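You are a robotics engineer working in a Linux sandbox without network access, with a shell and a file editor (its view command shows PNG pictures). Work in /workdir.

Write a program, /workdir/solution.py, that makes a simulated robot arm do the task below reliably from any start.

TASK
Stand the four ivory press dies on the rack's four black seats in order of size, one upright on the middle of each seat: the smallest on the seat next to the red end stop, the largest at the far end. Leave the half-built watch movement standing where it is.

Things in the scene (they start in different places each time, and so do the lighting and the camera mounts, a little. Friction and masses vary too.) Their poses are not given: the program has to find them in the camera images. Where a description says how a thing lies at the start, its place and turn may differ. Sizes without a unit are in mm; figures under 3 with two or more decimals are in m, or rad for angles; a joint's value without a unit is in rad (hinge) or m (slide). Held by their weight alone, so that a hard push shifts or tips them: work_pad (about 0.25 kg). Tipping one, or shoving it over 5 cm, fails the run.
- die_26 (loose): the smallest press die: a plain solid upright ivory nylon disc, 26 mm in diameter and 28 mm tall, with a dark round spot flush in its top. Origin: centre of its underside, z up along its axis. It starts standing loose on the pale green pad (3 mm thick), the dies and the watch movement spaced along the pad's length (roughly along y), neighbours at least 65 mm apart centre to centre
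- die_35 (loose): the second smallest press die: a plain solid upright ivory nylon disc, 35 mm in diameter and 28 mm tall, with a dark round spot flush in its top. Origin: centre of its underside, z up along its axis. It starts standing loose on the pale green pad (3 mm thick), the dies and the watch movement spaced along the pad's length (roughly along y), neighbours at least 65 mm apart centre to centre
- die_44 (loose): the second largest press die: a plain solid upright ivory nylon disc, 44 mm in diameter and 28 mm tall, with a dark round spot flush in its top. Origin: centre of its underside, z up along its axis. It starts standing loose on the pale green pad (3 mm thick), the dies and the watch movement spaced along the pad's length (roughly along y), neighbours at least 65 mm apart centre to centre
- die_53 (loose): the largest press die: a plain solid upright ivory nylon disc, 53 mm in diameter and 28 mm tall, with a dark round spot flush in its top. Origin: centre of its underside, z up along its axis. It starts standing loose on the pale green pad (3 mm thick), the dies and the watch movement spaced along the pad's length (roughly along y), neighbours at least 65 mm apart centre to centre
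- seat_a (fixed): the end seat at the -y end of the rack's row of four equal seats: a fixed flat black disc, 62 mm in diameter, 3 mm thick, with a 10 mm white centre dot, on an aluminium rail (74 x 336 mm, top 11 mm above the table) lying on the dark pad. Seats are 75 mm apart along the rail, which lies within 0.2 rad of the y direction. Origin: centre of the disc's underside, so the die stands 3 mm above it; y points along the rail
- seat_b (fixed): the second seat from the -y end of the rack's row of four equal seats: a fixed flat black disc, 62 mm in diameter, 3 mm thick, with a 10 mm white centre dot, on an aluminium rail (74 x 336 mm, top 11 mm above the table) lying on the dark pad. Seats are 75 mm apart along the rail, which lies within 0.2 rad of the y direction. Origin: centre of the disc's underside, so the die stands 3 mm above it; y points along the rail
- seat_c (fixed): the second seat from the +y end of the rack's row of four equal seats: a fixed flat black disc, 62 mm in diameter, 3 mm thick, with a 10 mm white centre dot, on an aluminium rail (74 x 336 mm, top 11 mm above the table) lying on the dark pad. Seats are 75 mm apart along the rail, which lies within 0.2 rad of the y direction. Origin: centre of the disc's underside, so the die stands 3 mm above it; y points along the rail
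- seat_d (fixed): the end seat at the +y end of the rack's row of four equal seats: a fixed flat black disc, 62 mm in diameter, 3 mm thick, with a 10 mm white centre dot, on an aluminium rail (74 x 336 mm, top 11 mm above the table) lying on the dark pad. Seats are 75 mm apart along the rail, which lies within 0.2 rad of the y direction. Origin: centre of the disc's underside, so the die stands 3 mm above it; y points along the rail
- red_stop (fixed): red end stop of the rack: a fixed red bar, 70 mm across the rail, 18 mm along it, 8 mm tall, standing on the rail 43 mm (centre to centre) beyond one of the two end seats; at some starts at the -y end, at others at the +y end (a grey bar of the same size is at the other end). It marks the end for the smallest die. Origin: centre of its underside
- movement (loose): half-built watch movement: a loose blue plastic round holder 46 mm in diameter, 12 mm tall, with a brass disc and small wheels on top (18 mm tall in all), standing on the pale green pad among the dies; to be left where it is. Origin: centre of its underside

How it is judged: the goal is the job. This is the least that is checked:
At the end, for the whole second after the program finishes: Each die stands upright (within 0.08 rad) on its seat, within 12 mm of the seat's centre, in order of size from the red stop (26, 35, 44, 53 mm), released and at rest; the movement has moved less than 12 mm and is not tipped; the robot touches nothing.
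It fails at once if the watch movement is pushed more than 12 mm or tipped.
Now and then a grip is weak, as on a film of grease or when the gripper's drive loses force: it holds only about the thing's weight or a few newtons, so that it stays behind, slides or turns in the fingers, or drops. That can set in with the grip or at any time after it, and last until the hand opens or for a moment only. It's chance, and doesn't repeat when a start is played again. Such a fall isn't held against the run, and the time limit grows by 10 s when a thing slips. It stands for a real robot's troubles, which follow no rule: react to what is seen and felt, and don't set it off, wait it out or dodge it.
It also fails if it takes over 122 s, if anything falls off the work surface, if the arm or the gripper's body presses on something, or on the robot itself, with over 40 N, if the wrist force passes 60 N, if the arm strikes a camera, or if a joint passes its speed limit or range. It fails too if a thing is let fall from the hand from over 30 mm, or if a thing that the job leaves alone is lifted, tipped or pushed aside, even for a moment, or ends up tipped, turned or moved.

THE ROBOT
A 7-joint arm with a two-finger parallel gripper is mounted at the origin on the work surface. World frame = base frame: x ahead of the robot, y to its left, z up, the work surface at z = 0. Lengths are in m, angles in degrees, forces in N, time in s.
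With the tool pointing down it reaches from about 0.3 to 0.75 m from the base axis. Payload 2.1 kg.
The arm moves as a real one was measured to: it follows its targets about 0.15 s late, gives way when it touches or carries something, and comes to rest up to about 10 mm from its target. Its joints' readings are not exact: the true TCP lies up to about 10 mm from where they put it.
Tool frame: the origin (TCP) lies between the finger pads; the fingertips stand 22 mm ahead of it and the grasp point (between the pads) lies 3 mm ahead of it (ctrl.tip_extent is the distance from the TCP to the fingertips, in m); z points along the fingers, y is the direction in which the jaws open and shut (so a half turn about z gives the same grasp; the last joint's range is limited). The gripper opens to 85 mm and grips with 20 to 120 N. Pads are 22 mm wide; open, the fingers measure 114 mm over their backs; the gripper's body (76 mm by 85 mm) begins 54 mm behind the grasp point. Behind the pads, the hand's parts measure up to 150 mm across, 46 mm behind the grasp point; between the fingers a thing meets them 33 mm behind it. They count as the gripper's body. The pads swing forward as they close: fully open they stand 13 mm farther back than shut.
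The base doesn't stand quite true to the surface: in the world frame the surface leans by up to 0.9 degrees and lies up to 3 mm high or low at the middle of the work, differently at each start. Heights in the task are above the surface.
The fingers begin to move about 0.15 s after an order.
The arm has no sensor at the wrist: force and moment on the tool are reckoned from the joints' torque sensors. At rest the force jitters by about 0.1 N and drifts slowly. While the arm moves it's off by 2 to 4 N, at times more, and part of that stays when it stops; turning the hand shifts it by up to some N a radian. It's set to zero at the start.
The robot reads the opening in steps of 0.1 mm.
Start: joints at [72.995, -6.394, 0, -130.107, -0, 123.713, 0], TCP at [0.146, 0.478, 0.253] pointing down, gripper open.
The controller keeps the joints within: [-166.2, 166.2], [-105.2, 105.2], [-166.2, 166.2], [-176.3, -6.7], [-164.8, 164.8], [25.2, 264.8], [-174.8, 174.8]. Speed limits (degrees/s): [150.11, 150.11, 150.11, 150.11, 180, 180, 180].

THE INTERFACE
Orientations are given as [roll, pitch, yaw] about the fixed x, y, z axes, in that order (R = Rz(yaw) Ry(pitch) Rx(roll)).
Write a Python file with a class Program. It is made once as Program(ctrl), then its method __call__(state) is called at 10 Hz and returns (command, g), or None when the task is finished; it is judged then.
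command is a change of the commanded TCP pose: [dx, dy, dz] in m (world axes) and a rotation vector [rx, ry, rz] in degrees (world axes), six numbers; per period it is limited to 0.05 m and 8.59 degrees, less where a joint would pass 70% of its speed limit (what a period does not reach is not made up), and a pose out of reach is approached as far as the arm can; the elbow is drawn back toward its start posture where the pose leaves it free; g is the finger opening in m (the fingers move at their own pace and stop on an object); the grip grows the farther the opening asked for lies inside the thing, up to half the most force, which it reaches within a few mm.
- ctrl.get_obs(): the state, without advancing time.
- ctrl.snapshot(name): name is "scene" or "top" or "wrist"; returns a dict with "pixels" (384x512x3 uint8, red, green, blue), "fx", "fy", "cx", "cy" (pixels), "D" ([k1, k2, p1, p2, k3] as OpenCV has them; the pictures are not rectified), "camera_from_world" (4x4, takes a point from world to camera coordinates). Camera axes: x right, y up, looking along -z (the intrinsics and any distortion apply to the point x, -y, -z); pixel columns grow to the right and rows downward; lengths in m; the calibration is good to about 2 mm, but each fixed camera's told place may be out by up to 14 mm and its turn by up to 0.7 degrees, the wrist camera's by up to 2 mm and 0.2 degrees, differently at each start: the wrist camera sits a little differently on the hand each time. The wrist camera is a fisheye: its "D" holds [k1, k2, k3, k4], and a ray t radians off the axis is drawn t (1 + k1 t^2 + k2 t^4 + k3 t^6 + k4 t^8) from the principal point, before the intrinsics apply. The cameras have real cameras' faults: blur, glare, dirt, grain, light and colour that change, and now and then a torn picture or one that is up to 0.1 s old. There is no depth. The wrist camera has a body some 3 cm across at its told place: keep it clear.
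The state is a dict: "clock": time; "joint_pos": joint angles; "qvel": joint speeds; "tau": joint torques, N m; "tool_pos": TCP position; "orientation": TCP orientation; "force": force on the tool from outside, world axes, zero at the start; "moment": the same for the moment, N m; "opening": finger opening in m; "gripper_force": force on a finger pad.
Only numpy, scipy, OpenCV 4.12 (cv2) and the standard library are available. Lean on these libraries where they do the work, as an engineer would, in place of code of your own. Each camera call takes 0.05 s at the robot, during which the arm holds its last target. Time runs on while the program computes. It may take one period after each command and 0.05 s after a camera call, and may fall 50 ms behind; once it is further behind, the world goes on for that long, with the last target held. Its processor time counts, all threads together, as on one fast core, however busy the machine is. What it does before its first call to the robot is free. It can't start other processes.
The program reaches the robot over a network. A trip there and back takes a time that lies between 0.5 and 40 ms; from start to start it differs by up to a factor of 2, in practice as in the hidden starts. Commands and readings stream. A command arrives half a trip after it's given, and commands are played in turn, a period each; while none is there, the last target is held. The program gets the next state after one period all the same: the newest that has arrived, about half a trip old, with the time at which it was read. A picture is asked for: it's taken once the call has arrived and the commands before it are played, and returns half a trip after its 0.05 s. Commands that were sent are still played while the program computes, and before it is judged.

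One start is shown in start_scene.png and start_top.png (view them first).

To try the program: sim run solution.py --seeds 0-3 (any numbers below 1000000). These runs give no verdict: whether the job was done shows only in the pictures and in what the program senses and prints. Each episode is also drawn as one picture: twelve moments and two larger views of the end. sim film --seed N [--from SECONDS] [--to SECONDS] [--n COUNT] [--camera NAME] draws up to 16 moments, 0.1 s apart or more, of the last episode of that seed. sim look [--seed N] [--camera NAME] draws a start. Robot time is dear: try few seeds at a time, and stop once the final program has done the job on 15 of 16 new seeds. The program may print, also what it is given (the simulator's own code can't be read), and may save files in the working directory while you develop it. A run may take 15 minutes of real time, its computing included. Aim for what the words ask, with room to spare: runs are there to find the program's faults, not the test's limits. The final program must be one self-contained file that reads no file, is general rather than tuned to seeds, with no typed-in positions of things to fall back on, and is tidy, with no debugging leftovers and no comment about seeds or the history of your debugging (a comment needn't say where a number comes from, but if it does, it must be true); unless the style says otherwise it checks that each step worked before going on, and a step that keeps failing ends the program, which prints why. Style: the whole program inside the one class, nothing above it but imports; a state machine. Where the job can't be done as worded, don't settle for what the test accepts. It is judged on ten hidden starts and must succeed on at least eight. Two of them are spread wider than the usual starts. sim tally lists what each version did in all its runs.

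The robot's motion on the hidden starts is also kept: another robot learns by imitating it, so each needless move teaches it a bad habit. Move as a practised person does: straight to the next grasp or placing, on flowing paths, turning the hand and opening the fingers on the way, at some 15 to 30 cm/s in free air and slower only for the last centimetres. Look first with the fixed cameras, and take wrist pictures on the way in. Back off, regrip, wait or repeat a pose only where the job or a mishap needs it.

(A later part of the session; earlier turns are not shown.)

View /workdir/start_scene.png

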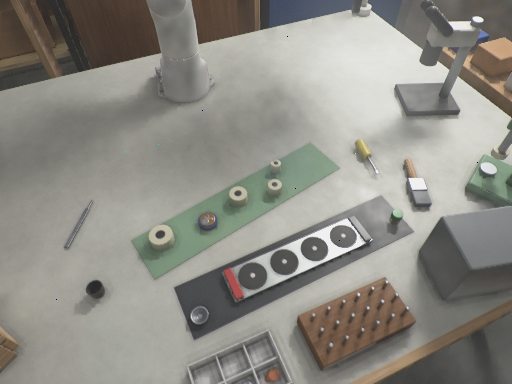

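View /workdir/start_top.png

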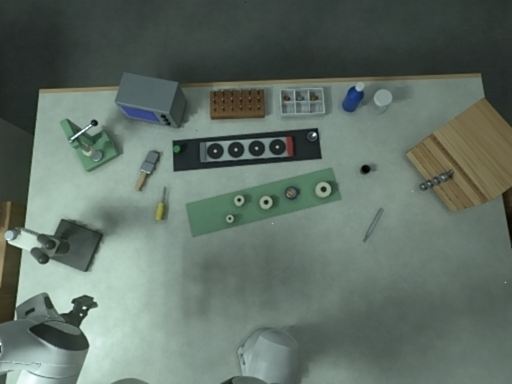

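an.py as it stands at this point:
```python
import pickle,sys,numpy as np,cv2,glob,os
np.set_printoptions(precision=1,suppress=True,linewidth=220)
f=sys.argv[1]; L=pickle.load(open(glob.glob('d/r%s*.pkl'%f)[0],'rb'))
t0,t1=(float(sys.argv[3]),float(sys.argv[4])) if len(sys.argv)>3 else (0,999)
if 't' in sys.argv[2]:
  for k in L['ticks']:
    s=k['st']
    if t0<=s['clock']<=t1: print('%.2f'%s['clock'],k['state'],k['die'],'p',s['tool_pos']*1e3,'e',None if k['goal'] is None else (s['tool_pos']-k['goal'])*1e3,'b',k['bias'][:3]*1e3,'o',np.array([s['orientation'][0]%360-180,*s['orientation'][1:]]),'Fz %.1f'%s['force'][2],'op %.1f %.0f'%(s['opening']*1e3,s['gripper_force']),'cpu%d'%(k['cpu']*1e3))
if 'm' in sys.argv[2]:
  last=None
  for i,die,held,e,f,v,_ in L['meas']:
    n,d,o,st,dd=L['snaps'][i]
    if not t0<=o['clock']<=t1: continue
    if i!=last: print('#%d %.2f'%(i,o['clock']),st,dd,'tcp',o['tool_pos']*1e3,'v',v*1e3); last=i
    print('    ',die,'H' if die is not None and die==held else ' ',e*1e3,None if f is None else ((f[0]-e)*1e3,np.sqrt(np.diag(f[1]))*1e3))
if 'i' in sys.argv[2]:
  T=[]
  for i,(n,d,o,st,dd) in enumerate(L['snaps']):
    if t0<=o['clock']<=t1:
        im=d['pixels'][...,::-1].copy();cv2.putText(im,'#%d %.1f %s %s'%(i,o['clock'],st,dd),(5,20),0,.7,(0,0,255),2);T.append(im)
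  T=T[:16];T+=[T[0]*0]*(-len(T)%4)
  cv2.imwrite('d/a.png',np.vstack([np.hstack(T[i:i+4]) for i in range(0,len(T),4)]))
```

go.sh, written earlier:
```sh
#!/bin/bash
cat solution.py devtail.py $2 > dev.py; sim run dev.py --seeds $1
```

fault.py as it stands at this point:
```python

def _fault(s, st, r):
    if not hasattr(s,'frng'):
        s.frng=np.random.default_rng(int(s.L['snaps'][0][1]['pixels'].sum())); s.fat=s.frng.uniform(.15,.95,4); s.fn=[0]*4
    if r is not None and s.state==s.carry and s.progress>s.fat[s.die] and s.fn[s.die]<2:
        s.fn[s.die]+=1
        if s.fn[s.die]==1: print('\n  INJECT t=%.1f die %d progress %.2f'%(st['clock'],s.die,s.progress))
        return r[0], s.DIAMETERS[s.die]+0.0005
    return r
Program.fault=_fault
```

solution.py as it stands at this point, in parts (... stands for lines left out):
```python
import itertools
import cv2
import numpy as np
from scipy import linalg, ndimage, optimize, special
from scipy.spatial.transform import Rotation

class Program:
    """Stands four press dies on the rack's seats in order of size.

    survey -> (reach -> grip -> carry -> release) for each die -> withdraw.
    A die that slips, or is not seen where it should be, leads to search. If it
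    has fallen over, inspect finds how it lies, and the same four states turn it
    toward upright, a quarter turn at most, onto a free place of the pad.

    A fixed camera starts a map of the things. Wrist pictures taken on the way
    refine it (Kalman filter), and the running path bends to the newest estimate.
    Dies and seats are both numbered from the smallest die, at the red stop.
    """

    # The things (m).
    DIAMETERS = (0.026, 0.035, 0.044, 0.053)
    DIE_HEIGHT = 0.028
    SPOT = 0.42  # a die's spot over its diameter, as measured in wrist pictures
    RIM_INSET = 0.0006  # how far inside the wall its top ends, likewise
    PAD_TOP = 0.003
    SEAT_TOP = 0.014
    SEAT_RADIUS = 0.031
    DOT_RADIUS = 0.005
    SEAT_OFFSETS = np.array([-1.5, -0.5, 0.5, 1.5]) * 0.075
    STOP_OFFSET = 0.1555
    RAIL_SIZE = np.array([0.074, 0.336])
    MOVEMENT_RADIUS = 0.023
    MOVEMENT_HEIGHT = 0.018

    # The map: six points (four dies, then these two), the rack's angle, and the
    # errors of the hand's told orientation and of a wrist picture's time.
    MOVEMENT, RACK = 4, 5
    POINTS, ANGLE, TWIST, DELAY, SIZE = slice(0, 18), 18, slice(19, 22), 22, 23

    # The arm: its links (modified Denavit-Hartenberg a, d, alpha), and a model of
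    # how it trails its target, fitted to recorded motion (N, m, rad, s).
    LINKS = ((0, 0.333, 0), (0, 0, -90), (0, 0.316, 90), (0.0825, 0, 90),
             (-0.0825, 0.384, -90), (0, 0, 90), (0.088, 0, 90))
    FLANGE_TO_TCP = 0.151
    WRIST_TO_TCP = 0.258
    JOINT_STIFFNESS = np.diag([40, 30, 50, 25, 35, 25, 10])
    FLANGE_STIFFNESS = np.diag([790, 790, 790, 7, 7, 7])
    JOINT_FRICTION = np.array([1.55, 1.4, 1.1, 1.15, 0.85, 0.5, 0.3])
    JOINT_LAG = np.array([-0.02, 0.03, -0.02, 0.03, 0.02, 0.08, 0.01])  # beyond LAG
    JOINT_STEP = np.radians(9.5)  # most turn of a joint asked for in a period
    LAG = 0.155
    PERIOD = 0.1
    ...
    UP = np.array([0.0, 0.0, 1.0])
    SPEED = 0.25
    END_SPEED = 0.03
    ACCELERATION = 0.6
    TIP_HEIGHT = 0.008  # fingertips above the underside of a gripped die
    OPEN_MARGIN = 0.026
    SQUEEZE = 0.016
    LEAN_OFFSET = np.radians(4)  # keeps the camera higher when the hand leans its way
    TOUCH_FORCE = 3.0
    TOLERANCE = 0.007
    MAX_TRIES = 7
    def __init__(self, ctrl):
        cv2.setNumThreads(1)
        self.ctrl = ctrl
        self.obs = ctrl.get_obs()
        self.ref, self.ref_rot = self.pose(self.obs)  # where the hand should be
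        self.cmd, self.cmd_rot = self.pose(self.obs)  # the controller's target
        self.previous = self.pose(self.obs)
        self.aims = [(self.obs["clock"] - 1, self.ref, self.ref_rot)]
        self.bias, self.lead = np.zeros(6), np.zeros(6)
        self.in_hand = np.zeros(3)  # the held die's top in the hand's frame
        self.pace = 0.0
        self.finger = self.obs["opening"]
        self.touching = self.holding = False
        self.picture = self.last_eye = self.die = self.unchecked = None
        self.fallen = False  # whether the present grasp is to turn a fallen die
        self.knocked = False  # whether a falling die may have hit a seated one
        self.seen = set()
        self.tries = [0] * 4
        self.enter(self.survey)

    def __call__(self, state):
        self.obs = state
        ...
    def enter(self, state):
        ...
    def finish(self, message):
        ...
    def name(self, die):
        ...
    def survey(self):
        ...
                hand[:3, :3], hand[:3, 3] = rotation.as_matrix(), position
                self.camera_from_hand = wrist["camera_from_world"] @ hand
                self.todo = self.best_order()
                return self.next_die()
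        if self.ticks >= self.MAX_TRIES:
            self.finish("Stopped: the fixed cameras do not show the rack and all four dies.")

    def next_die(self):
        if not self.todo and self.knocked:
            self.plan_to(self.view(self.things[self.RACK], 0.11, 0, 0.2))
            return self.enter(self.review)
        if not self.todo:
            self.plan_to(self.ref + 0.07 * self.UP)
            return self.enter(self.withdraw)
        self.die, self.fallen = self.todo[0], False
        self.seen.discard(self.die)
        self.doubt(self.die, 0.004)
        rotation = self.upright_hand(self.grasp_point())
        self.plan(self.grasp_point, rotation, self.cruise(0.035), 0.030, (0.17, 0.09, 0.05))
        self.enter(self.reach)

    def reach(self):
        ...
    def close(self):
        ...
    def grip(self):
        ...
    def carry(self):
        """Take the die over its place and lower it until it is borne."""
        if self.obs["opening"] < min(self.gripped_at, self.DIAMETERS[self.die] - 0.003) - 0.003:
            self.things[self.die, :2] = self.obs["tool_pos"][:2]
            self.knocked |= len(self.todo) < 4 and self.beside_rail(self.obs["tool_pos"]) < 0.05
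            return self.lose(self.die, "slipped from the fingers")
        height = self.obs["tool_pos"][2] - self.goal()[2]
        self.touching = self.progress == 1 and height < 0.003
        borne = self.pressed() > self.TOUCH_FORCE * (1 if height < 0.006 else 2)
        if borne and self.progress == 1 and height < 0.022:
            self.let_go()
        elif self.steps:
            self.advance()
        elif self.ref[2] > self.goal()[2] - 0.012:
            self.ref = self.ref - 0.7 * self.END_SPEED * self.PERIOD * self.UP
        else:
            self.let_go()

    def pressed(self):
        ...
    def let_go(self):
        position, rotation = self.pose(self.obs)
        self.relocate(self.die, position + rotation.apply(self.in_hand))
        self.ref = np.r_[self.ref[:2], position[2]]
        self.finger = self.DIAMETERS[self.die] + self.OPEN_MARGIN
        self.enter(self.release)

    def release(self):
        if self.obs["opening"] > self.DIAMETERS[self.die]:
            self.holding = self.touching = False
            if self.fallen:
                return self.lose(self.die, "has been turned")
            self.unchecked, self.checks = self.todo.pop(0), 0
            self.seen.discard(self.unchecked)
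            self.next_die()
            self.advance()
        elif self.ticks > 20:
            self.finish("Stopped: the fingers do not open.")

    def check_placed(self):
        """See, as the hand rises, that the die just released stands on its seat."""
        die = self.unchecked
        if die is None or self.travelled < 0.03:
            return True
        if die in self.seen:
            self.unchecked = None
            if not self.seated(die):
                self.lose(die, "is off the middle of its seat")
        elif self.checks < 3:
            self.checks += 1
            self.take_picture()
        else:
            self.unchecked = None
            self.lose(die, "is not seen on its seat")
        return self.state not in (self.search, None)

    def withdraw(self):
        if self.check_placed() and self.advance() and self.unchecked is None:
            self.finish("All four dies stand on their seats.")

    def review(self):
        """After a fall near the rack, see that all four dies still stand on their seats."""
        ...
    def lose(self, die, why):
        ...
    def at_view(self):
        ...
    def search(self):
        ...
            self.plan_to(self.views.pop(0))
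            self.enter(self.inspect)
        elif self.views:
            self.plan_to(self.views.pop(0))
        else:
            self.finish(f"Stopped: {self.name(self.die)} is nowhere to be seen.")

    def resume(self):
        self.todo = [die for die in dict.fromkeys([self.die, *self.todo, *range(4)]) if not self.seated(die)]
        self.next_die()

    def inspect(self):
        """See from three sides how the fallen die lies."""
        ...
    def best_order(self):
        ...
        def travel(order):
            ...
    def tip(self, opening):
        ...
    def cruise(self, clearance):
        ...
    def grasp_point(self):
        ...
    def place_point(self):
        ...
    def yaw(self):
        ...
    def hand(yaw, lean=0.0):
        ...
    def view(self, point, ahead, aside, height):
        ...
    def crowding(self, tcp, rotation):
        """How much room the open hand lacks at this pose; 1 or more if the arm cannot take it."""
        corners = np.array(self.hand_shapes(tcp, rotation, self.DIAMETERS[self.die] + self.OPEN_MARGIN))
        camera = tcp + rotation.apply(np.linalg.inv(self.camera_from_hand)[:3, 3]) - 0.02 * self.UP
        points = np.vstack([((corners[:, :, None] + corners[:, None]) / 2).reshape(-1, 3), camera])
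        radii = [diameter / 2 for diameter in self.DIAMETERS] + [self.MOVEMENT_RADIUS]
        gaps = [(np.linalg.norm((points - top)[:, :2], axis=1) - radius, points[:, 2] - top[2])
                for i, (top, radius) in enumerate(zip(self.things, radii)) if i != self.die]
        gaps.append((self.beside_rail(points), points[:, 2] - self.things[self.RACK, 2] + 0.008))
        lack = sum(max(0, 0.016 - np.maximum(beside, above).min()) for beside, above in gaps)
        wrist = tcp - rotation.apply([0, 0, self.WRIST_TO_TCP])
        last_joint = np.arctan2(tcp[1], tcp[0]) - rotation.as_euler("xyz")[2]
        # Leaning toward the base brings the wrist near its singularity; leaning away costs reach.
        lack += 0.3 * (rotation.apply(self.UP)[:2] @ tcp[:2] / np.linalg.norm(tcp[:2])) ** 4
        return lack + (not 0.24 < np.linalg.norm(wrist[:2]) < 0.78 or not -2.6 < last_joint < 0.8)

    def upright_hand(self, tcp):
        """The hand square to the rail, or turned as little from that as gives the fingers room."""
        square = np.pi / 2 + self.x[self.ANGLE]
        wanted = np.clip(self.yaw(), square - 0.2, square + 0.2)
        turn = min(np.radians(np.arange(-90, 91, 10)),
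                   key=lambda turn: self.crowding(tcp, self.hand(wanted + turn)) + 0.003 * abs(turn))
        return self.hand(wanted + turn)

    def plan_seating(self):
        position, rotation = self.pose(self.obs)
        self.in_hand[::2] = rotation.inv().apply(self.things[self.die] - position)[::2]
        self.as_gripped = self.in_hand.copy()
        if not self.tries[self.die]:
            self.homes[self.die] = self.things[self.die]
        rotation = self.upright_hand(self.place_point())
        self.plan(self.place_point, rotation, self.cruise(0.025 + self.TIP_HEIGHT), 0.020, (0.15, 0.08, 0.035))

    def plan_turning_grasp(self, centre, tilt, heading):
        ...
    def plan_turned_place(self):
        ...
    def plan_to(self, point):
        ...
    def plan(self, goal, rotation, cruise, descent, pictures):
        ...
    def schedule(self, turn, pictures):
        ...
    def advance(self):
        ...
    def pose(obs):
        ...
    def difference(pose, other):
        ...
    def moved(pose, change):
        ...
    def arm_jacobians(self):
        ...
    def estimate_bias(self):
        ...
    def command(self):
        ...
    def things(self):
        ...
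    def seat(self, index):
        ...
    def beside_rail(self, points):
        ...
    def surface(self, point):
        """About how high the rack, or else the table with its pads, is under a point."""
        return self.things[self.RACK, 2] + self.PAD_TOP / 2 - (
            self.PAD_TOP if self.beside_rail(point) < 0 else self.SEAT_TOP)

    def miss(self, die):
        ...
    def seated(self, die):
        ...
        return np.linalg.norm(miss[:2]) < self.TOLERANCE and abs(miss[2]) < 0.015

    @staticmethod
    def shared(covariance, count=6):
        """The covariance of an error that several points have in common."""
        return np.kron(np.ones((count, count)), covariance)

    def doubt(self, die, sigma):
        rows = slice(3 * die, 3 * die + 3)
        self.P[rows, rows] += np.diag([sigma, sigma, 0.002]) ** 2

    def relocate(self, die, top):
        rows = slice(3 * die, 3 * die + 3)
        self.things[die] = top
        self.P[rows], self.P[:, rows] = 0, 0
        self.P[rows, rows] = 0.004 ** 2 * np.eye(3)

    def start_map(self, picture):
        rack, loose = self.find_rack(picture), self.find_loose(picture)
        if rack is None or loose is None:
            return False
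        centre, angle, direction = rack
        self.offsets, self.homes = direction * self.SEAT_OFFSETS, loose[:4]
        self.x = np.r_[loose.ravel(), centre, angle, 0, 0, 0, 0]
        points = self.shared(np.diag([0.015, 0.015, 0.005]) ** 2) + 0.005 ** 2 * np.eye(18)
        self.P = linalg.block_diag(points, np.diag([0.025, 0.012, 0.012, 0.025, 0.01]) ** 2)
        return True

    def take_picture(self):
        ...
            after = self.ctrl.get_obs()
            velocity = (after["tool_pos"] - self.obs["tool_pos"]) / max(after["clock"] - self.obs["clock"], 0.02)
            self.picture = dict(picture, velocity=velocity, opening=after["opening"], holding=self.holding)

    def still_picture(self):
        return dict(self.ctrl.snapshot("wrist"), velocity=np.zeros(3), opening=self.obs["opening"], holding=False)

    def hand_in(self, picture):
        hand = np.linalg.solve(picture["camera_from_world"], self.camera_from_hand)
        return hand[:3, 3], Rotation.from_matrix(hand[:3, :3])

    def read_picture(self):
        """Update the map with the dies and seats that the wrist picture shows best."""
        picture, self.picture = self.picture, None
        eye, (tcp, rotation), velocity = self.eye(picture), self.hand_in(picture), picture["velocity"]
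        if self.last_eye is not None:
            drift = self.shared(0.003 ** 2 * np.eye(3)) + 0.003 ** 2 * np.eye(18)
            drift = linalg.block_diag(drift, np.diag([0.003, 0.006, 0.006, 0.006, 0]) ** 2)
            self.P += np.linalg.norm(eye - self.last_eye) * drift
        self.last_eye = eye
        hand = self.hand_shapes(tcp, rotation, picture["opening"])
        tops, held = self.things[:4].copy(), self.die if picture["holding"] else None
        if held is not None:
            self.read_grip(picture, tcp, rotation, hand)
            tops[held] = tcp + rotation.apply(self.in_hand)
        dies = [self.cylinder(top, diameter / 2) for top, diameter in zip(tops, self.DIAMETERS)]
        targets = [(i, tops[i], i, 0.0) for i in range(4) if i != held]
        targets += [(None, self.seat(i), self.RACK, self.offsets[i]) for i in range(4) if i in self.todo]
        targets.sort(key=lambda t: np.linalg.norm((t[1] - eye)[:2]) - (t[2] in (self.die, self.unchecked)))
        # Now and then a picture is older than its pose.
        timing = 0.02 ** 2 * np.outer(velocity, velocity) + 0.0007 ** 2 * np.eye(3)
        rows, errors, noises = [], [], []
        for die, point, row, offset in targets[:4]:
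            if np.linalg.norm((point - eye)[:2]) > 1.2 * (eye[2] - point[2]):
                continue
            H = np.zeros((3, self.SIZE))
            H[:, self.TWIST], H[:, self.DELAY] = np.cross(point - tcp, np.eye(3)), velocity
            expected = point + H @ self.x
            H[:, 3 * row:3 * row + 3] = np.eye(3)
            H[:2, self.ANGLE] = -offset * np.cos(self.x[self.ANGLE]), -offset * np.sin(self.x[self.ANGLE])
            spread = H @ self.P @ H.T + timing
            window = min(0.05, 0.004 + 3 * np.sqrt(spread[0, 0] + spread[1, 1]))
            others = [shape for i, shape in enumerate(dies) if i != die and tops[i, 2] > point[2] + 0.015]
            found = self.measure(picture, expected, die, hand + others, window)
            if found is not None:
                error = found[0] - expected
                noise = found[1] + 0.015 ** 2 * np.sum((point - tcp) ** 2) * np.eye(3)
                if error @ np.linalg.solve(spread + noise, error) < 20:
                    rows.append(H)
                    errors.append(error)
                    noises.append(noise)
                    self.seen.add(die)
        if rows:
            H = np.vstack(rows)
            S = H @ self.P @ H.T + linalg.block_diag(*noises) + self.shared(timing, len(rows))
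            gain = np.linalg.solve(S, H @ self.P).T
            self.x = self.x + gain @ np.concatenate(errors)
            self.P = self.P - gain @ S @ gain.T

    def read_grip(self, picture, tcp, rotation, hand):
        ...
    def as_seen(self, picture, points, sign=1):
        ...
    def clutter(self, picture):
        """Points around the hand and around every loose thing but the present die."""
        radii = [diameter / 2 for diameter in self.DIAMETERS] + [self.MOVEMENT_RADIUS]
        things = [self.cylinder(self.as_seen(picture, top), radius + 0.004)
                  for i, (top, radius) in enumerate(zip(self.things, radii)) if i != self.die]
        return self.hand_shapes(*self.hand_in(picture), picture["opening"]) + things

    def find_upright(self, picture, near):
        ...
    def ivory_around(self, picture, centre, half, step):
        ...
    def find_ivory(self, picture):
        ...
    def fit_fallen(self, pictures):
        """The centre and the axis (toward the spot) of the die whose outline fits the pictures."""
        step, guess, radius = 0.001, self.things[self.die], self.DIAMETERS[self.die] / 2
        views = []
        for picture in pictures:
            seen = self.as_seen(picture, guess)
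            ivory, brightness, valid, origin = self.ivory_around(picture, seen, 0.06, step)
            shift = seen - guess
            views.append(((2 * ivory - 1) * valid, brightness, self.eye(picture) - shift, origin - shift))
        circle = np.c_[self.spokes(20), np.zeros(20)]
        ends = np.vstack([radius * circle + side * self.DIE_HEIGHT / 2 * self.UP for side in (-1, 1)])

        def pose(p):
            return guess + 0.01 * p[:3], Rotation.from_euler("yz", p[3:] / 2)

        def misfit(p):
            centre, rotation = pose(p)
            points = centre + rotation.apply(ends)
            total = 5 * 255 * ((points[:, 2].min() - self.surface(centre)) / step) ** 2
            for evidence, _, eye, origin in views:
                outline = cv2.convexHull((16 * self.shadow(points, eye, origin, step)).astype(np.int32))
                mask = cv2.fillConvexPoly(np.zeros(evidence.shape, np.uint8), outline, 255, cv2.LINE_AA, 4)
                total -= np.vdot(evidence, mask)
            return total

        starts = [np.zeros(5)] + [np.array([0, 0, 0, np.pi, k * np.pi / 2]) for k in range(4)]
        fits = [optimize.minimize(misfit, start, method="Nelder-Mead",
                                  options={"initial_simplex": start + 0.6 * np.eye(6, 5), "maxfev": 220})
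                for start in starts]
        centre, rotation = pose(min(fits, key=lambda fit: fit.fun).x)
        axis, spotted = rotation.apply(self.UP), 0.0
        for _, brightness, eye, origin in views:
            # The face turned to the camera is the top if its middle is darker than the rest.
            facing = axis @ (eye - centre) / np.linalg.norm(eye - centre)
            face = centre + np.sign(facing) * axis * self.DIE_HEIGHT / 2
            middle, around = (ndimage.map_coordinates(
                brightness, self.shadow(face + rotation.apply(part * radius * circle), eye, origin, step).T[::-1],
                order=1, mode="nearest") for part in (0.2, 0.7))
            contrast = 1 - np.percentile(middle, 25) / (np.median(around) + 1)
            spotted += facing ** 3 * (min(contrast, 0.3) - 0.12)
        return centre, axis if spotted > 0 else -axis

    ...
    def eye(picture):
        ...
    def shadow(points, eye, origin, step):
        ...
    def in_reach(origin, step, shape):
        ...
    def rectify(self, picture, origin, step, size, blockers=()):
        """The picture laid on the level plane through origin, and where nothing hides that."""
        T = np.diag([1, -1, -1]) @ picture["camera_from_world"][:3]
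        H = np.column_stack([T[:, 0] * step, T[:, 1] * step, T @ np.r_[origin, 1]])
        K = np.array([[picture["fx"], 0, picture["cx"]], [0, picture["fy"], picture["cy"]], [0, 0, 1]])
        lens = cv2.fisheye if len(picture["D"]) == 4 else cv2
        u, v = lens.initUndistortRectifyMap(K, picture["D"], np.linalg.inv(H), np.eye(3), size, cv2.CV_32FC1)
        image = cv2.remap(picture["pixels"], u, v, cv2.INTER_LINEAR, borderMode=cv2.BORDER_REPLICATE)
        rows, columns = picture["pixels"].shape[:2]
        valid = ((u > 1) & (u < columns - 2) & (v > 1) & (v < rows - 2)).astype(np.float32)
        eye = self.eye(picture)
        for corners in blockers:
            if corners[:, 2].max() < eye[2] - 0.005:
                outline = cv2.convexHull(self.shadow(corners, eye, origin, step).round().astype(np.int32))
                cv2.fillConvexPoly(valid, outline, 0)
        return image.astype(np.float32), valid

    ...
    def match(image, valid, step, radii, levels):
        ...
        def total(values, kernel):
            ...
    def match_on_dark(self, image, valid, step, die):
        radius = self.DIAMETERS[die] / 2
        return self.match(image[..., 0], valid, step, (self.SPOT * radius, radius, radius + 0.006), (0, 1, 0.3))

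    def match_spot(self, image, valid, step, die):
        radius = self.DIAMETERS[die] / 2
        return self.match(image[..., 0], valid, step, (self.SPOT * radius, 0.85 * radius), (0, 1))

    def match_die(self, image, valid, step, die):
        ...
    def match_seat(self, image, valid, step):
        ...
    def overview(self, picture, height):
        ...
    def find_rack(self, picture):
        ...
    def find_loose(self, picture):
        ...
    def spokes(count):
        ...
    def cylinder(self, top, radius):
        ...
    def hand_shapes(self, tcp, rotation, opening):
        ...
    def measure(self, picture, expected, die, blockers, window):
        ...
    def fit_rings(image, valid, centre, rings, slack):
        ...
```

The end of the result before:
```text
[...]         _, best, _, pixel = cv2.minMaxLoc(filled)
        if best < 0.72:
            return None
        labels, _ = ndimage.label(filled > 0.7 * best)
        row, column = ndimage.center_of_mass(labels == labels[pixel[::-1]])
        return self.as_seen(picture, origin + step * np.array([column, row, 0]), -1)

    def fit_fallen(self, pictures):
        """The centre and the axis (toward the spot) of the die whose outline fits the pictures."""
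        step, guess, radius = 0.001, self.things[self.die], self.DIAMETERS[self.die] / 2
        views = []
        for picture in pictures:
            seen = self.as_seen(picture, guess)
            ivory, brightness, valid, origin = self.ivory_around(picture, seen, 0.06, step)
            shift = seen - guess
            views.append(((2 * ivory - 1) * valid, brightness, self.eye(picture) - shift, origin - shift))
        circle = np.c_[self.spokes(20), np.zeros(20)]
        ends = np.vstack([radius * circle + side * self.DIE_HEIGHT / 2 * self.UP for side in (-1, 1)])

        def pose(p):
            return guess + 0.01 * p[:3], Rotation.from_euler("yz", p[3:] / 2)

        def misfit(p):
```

```bash
cd /workdir; python3 - <<'E'
s=open('solution.py').read()
def rep(a,b,n=1):
    global s
    assert s.count(a)==n,(s.count(a),a)
    s=s.replace(a,b)
rep("        radii = [diameter / 2 for diameter in self.DIAMETERS] + [self.MOVEMENT_RADIUS]\n","",2)
rep("zip(self.things, radii)","zip(self.things, self.RADII)",2)
rep("    MOVEMENT_HEIGHT = 0.018\n","    MOVEMENT_HEIGHT = 0.018\n    RADII = (*np.divide(DIAMETERS, 2), MOVEMENT_RADIUS)\n")
rep("self.cylinder(top, diameter / 2) for top, diameter in zip(tops, self.DIAMETERS)","self.cylinder(top, radius) for top, radius in zip(tops, self.RADII)")
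s=s.replace("self.DIAMETERS[die] / 2","self.RADII[die]").replace("self.DIAMETERS[self.die] / 2","self.RADII[self.die]")
rep("    toward upright, a quarter turn at most, onto a free place of the pad.\n","    toward upright, a quarter turn at most, onto a free place of the pad. After\n    a fall near seated dies, review takes the place of withdraw.\n")
i=s.index("        self.in_hand = np.zeros(3)");j=s.index("        self.enter(self.survey)")
s=s[:i]+'''        self.pace = 0.0
        self.finger = self.obs["opening"]
        self.touching = self.holding = False
        self.in_hand = np.zeros(3)  # the held die's top (a fallen die's centre) in the hand's frame
        self.die = None  # the die being worked on
        self.unchecked = None  # a die released but not yet seen on its seat
        self.fallen = False  # whether the present grasp is to turn a fallen die
        self.knocked = False  # whether a falling die may have hit a seated one
        self.tries = [0] * 4
        self.picture = self.last_eye = None
        self.seen = set()
'''+s[j:]
for a,d in (("def next_die(self):","Set off for the next die, or leave when none is left."),("def release(self):","Wait for the fingers to come off the die, then move on."),("def withdraw(self):","Rise clear of the last die."),("def resume(self):","Go on with the found die first, then with whatever else is not seated."),("def plan_seating(self):","Note how the die sits in the hand and plan the way to its seat."),("def relocate(self, die, top):","Put a die that has been moved back on the map."),("def start_map(self, picture):","Start the map from a fixed camera's picture; false if something is missing in it."),("def hand_in(self, picture):","The hand's pose when the wrist picture was taken."),("def doubt(self, die, sigma):","Make a die's place less certain, so that new pictures count for more.")):
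    rep("    "+a+"\n","    "+a+'\n        """'+d+'"""\n')
rep("""        return self.things[self.RACK, 2] + self.PAD_TOP / 2 - (
            self.PAD_TOP if self.beside_rail(point) < 0 else self.SEAT_TOP)
""","""        below_seats = self.PAD_TOP if self.beside_rail(point) < 0 else self.SEAT_TOP
        return self.things[self.RACK, 2] - below_seats + self.PAD_TOP / 2
""")
rep("            if corners[:, 2].max() < eye[2] - 0.005:","            if corners[:, 2].max() < eye[2] - 0.005:")
rep('''        """See, as the hand rises, that the die just released stands on its seat."""''','''        """See, as the hand rises, that the released die stands on its seat; false if it does not."""''')
open('solution.py','w').write(s)
E
awk 'length>120' solution.py; wc -l solution.py; sed -i 's/s.progress>s.fat\[s.die\]/len(s.todo)==2 and not s.fallen and s.progress>.9/' fault.py; ./go.sh 35 fault.py
```

```text
1028 solution.py
seed 35: ran (25.91 s, 0.37 s of it while the program computed)
  peaks (forces smoothed over 0.04 s; joint_speed as a share of its limit): {'wrist_N': 33.82, 'joint_speed': 0.42}
  printed:
       touch e [ 0.2 -0.2  1.9] ih [-0.9 -1.9  2.7] F 11.0 minG 59 t=8.0 die 0 miss [ 1.5 -1.   5.2] checks 1
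       touch e [ 1.9 -1.   4. ] ih [ 0.8 -1.9  2.2] F 5.8 minG 62 t=13.2 die 2 miss [ 1.1 -2.7  2.8] checks 1
    
      INJECT t=16.2 die 3 progress 0.94
    t=16.8 The 53 mm die slipped from the fingers; looking for it.
       touch e [ 0.8 -0.3  3.8] ih [ 0.7 -2.   1. ] F 4.3 minG 60 All four dies stand on their seats.
    LOG /workdir/d/r6c8017f1.pkl twist [-0.28 -0.84  1.63] delay 0.003
seed 35 drawn, picture: /workdir/pics/film_26_35.png
1 run
```

```bash
cd /workdir; python3 an.py 6c80 t 16.0 17.4; python3 an.py 6c80 t 7.0 7.8; python3 - <<'E'
import pickle,glob,numpy as np
for f in glob.glob('d/r*.pkl'):
    K=pickle.load(open(f,'rb'))['ticks'];g=[(round(k['st']['clock'],1),round(k['st']['gripper_force'],1)) for k in K if k['state']=='carry' and 0<k['st']['gripper_force']<10]
    if g: print(f,g[:8])
E
```

```text
16.15 carry 3 p [469.6  18.4  86.9] e [ 34.5 -30.6  47.8] b [ 1.8 -0.9 -2.6] o [ 0.2 -0.1 81.3] Fz -2.6 op 50.0 64 cpu55
16.25 carry 3 p [457.4  28.2  85.8] e [ 22.3 -20.8  46.7] b [ 1.3 -0.7 -2.7] o [-0.  -0.2 81.3] Fz -1.0 op 50.0 64 cpu1
16.35 carry 3 p [446.8  36.3  82.7] e [ 11.7 -12.7  43.6] b [ 1.  -0.7 -2.6] o [-0.1 -0.2 81.3] Fz 0.4 op 50.0 64 cpu4
16.52 carry 3 p [435.   47.   73.8] e [-0.2 -2.5 33.4] b [ 0.5 -0.5 -2.4] o [-0.3 -0.3 81.3] Fz -1.8 op 53.5 0 cpu43
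16.62 carry 3 p [433.2  48.9  70.4] e [-2.1 -0.6 30. ] b [-0.1 -0.2 -2. ] o [-0.6 -0.4 81.3] Fz 1.4 op 53.5 0 cpu1
16.72 carry 3 p [432.6  49.5  65.1] e [-2.6  0.  24.8] b [-0.6 -0.2 -1.2] o [-0.6 -0.4 81.3] Fz 3.7 op 50.0 1 cpu1
16.82 search 3 p [435.1  50.1  66.8] e [ -2.2 -14.8 -63.2] b [-0.6 -0.2 -1.2] o [-0.8 -0.5 81.3] Fz 36.3 op 37.5 19 cpu1
16.92 search 3 p [436.1  50.2  66.9] e [ -1.2 -14.7 -63.1] b [-0.6 -0.2 -1.2] o [-0.9 -0.5 81.3] Fz 22.8 op 37.0 12 cpu1
17.02 search 3 p [436.   50.2  67.1] e [ -1.3 -14.8 -62.9] b [-0.4 -0.   0.8] o [-0.8 -0.5 81.3] Fz -0.9 op 40.6 0 cpu1
17.12 search 3 p [434.   49.9  67.2] e [ -3.3 -15.  -62.8] b [-0.7  0.   0.1] o [-0.2 -0.3 81.3] Fz -1.0 op 55.2 0 cpu1
17.22 search 3 p [433.9  49.8  71.4] e [ -3.4 -15.2 -58.6] b [-0.8  0.1 -0.7] o [ 0.1 -0.2 81.3] Fz -2.3 op 69.6 0 cpu1
17.32 search 3 p [434.6  49.5  82.5] e [ -2.7 -15.5 -47.5] b [-0.9  0.  -1.4] o [ 0.5 -0.1 81.2] Fz -2.4 op 78.9 0 cpu1
7.05 carry 0 p [ 445.2 -175.4   52.6] e [-0.   1.2  6.6] b [-2.   1.6 -1.9] o [ 0.   0.2 81.6] Fz -0.1 op 22.6 59 cpu1
7.15 carry 0 p [ 445.6 -176.2   50.4] e [0.3 0.3 4.3] b [-1.9  1.6 -1.7] o [ 0.1  0.2 81.5] Fz 0.9 op 22.6 59 cpu1
7.25 release 0 p [ 445.5 -176.8   47.9] e [ 0.2 -0.2  1.9] b [-1.9  1.5 -1.5] o [ 0.1  0.1 81.4] Fz 10.8 op 22.6 61 cpu1
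7.35 release 0 p [ 446.2 -177.    47.9] e [ 1.  -0.4  1.9] b [-1.9  1.5 -1.5] o [ 0.   0.1 81.4] Fz 5.0 op 22.6 60 cpu1
7.45 reach 2 p [ 446.3 -177.    47.9] e [-180.5   26.3   12.6] b [-1.9  1.5 -1.5] o [ 0.   0.  81.3] Fz -1.0 op 26.1 0 cpu4
7.55 reach 2 p [ 446.4 -176.7   47.9] e [-180.5   26.6   12.6] b [-1.5  1.5 -1.5] o [ 0.   0.  81.4] Fz -0.4 op 40.8 0 cpu1
7.65 reach 2 p [ 446.7 -176.5   48.3] e [-180.1   26.8   13. ] b [-1.2  1.5 -2. ] o [-0.   0.1 81.5] Fz -1.2 op 51.8 0 cpu1
7.75 reach 2 p [ 447.3 -176.3   52.8] e [-179.6   27.1   17.5] b [-1.   1.6 -2.8] o [ 0.   0.2 81.8] Fz -0.3 op 51.9 0 cpu1
d/r6c8017f1.pkl [(16.7, 1.0)]
d/r7037481c.pkl [(23.0, 6.4)]
d/r5c55e05c.pkl [(43.3, 9.5), (43.4, 8.0), (43.5, 7.8), (43.6, 7.8), (43.7, 7.8), (43.8, 7.8), (43.9, 7.8), (44.1, 7.8)]
d/r76402764.pkl [(9.8, 1.7), (9.9, 1.0)]
```

```bash
cd /workdir; python3 - <<'E'
s=open('solution.py').read()
a='''        height = self.obs["tool_pos"][2] - self.goal()[2]
'''
assert s.count(a)==1
s=s.replace(a,'''        if self.obs["gripper_force"] < 0.3 and self.progress > 0.8 and self.waited < 3:
            # The fingers feel nothing: do not bring them down on a die that has just dropped.
            self.waited += 1
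            return
'''+a)
open('solution.py','w').write(s)
E
./go.sh 35 fault.py; sim run solution.py --seeds 200-203
```

```text
seed 35: ran (29.71 s, 0.36 s of it while the program computed)
  peaks (forces smoothed over 0.04 s; joint_speed as a share of its limit): {'wrist_N': 15.36, 'joint_speed': 0.42}
  printed:
       touch e [ 0.2 -0.2  1.9] ih [-0.9 -1.9  2.7] F 11.0 minG 59 t=8.0 die 0 miss [ 1.5 -1.   5.2] checks 1
       touch e [ 1.9 -1.   4. ] ih [ 0.8 -1.9  2.2] F 5.8 minG 62 t=13.2 die 2 miss [ 1.1 -2.7  2.8] checks 1
    
      INJECT t=16.2 die 3 progress 0.94
    t=16.8 The 53 mm die slipped from the fingers; looking for it.
       touch e [0.9 0.4 2.5] ih [-0.6 -2.  -2.4] F 5.5 minG 63 t=22.0 die 3 miss [0.6 0.7 0.5] checks 1
       touch e [ 0.5 -0.1  3. ] ih [ 0.7 -1.9  1.9] F 18.3 minG 60 All four dies stand on their seats.
    LOG /workdir/d/r5d880a92.pkl twist [-0.31 -0.91  1.69] delay 0.003
seed 35 drawn, picture: /workdir/pics/film_27_35.png
1 run
seed 200: ran (25.95 s, 0.28 s of it while the program computed)
  peaks (forces smoothed over 0.04 s; joint_speed as a share of its limit): {'wrist_N': 11.36, 'joint_speed': 0.43}
  printed:
    All four dies stand on their seats.
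seed 201: ran (25.37 s, 0.31 s of it while the program computed)
  peaks (forces smoothed over 0.04 s; joint_speed as a share of its limit): {'wrist_N': 10.65, 'joint_speed': 0.47}
  printed:
    All four dies stand on their seats.
seed 202: ran (25.37 s, 0.29 s of it while the program computed)
  peaks (forces smoothed over 0.04 s; joint_speed as a share of its limit): {'wrist_N': 11.55, 'joint_speed': 0.46}
  printed:
    All four dies stand on their seats.
seed 203: ran (25.78 s, 0.27 s of it while the program computed)
  peaks (forces smoothed over 0.04 s; joint_speed as a share of its limit): {'wrist_N': 13.04, 'joint_speed': 0.44}
  printed:
    All four dies stand on their seats.
seed 200 drawn, picture: /workdir/pics/film_31_200.png
seed 201 drawn, picture: /workdir/pics/film_31_201.png
seed 202 drawn, picture: /workdir/pics/film_31_202.png
seed 203 drawn, picture: /workdir/pics/film_31_203.png
4 run
```

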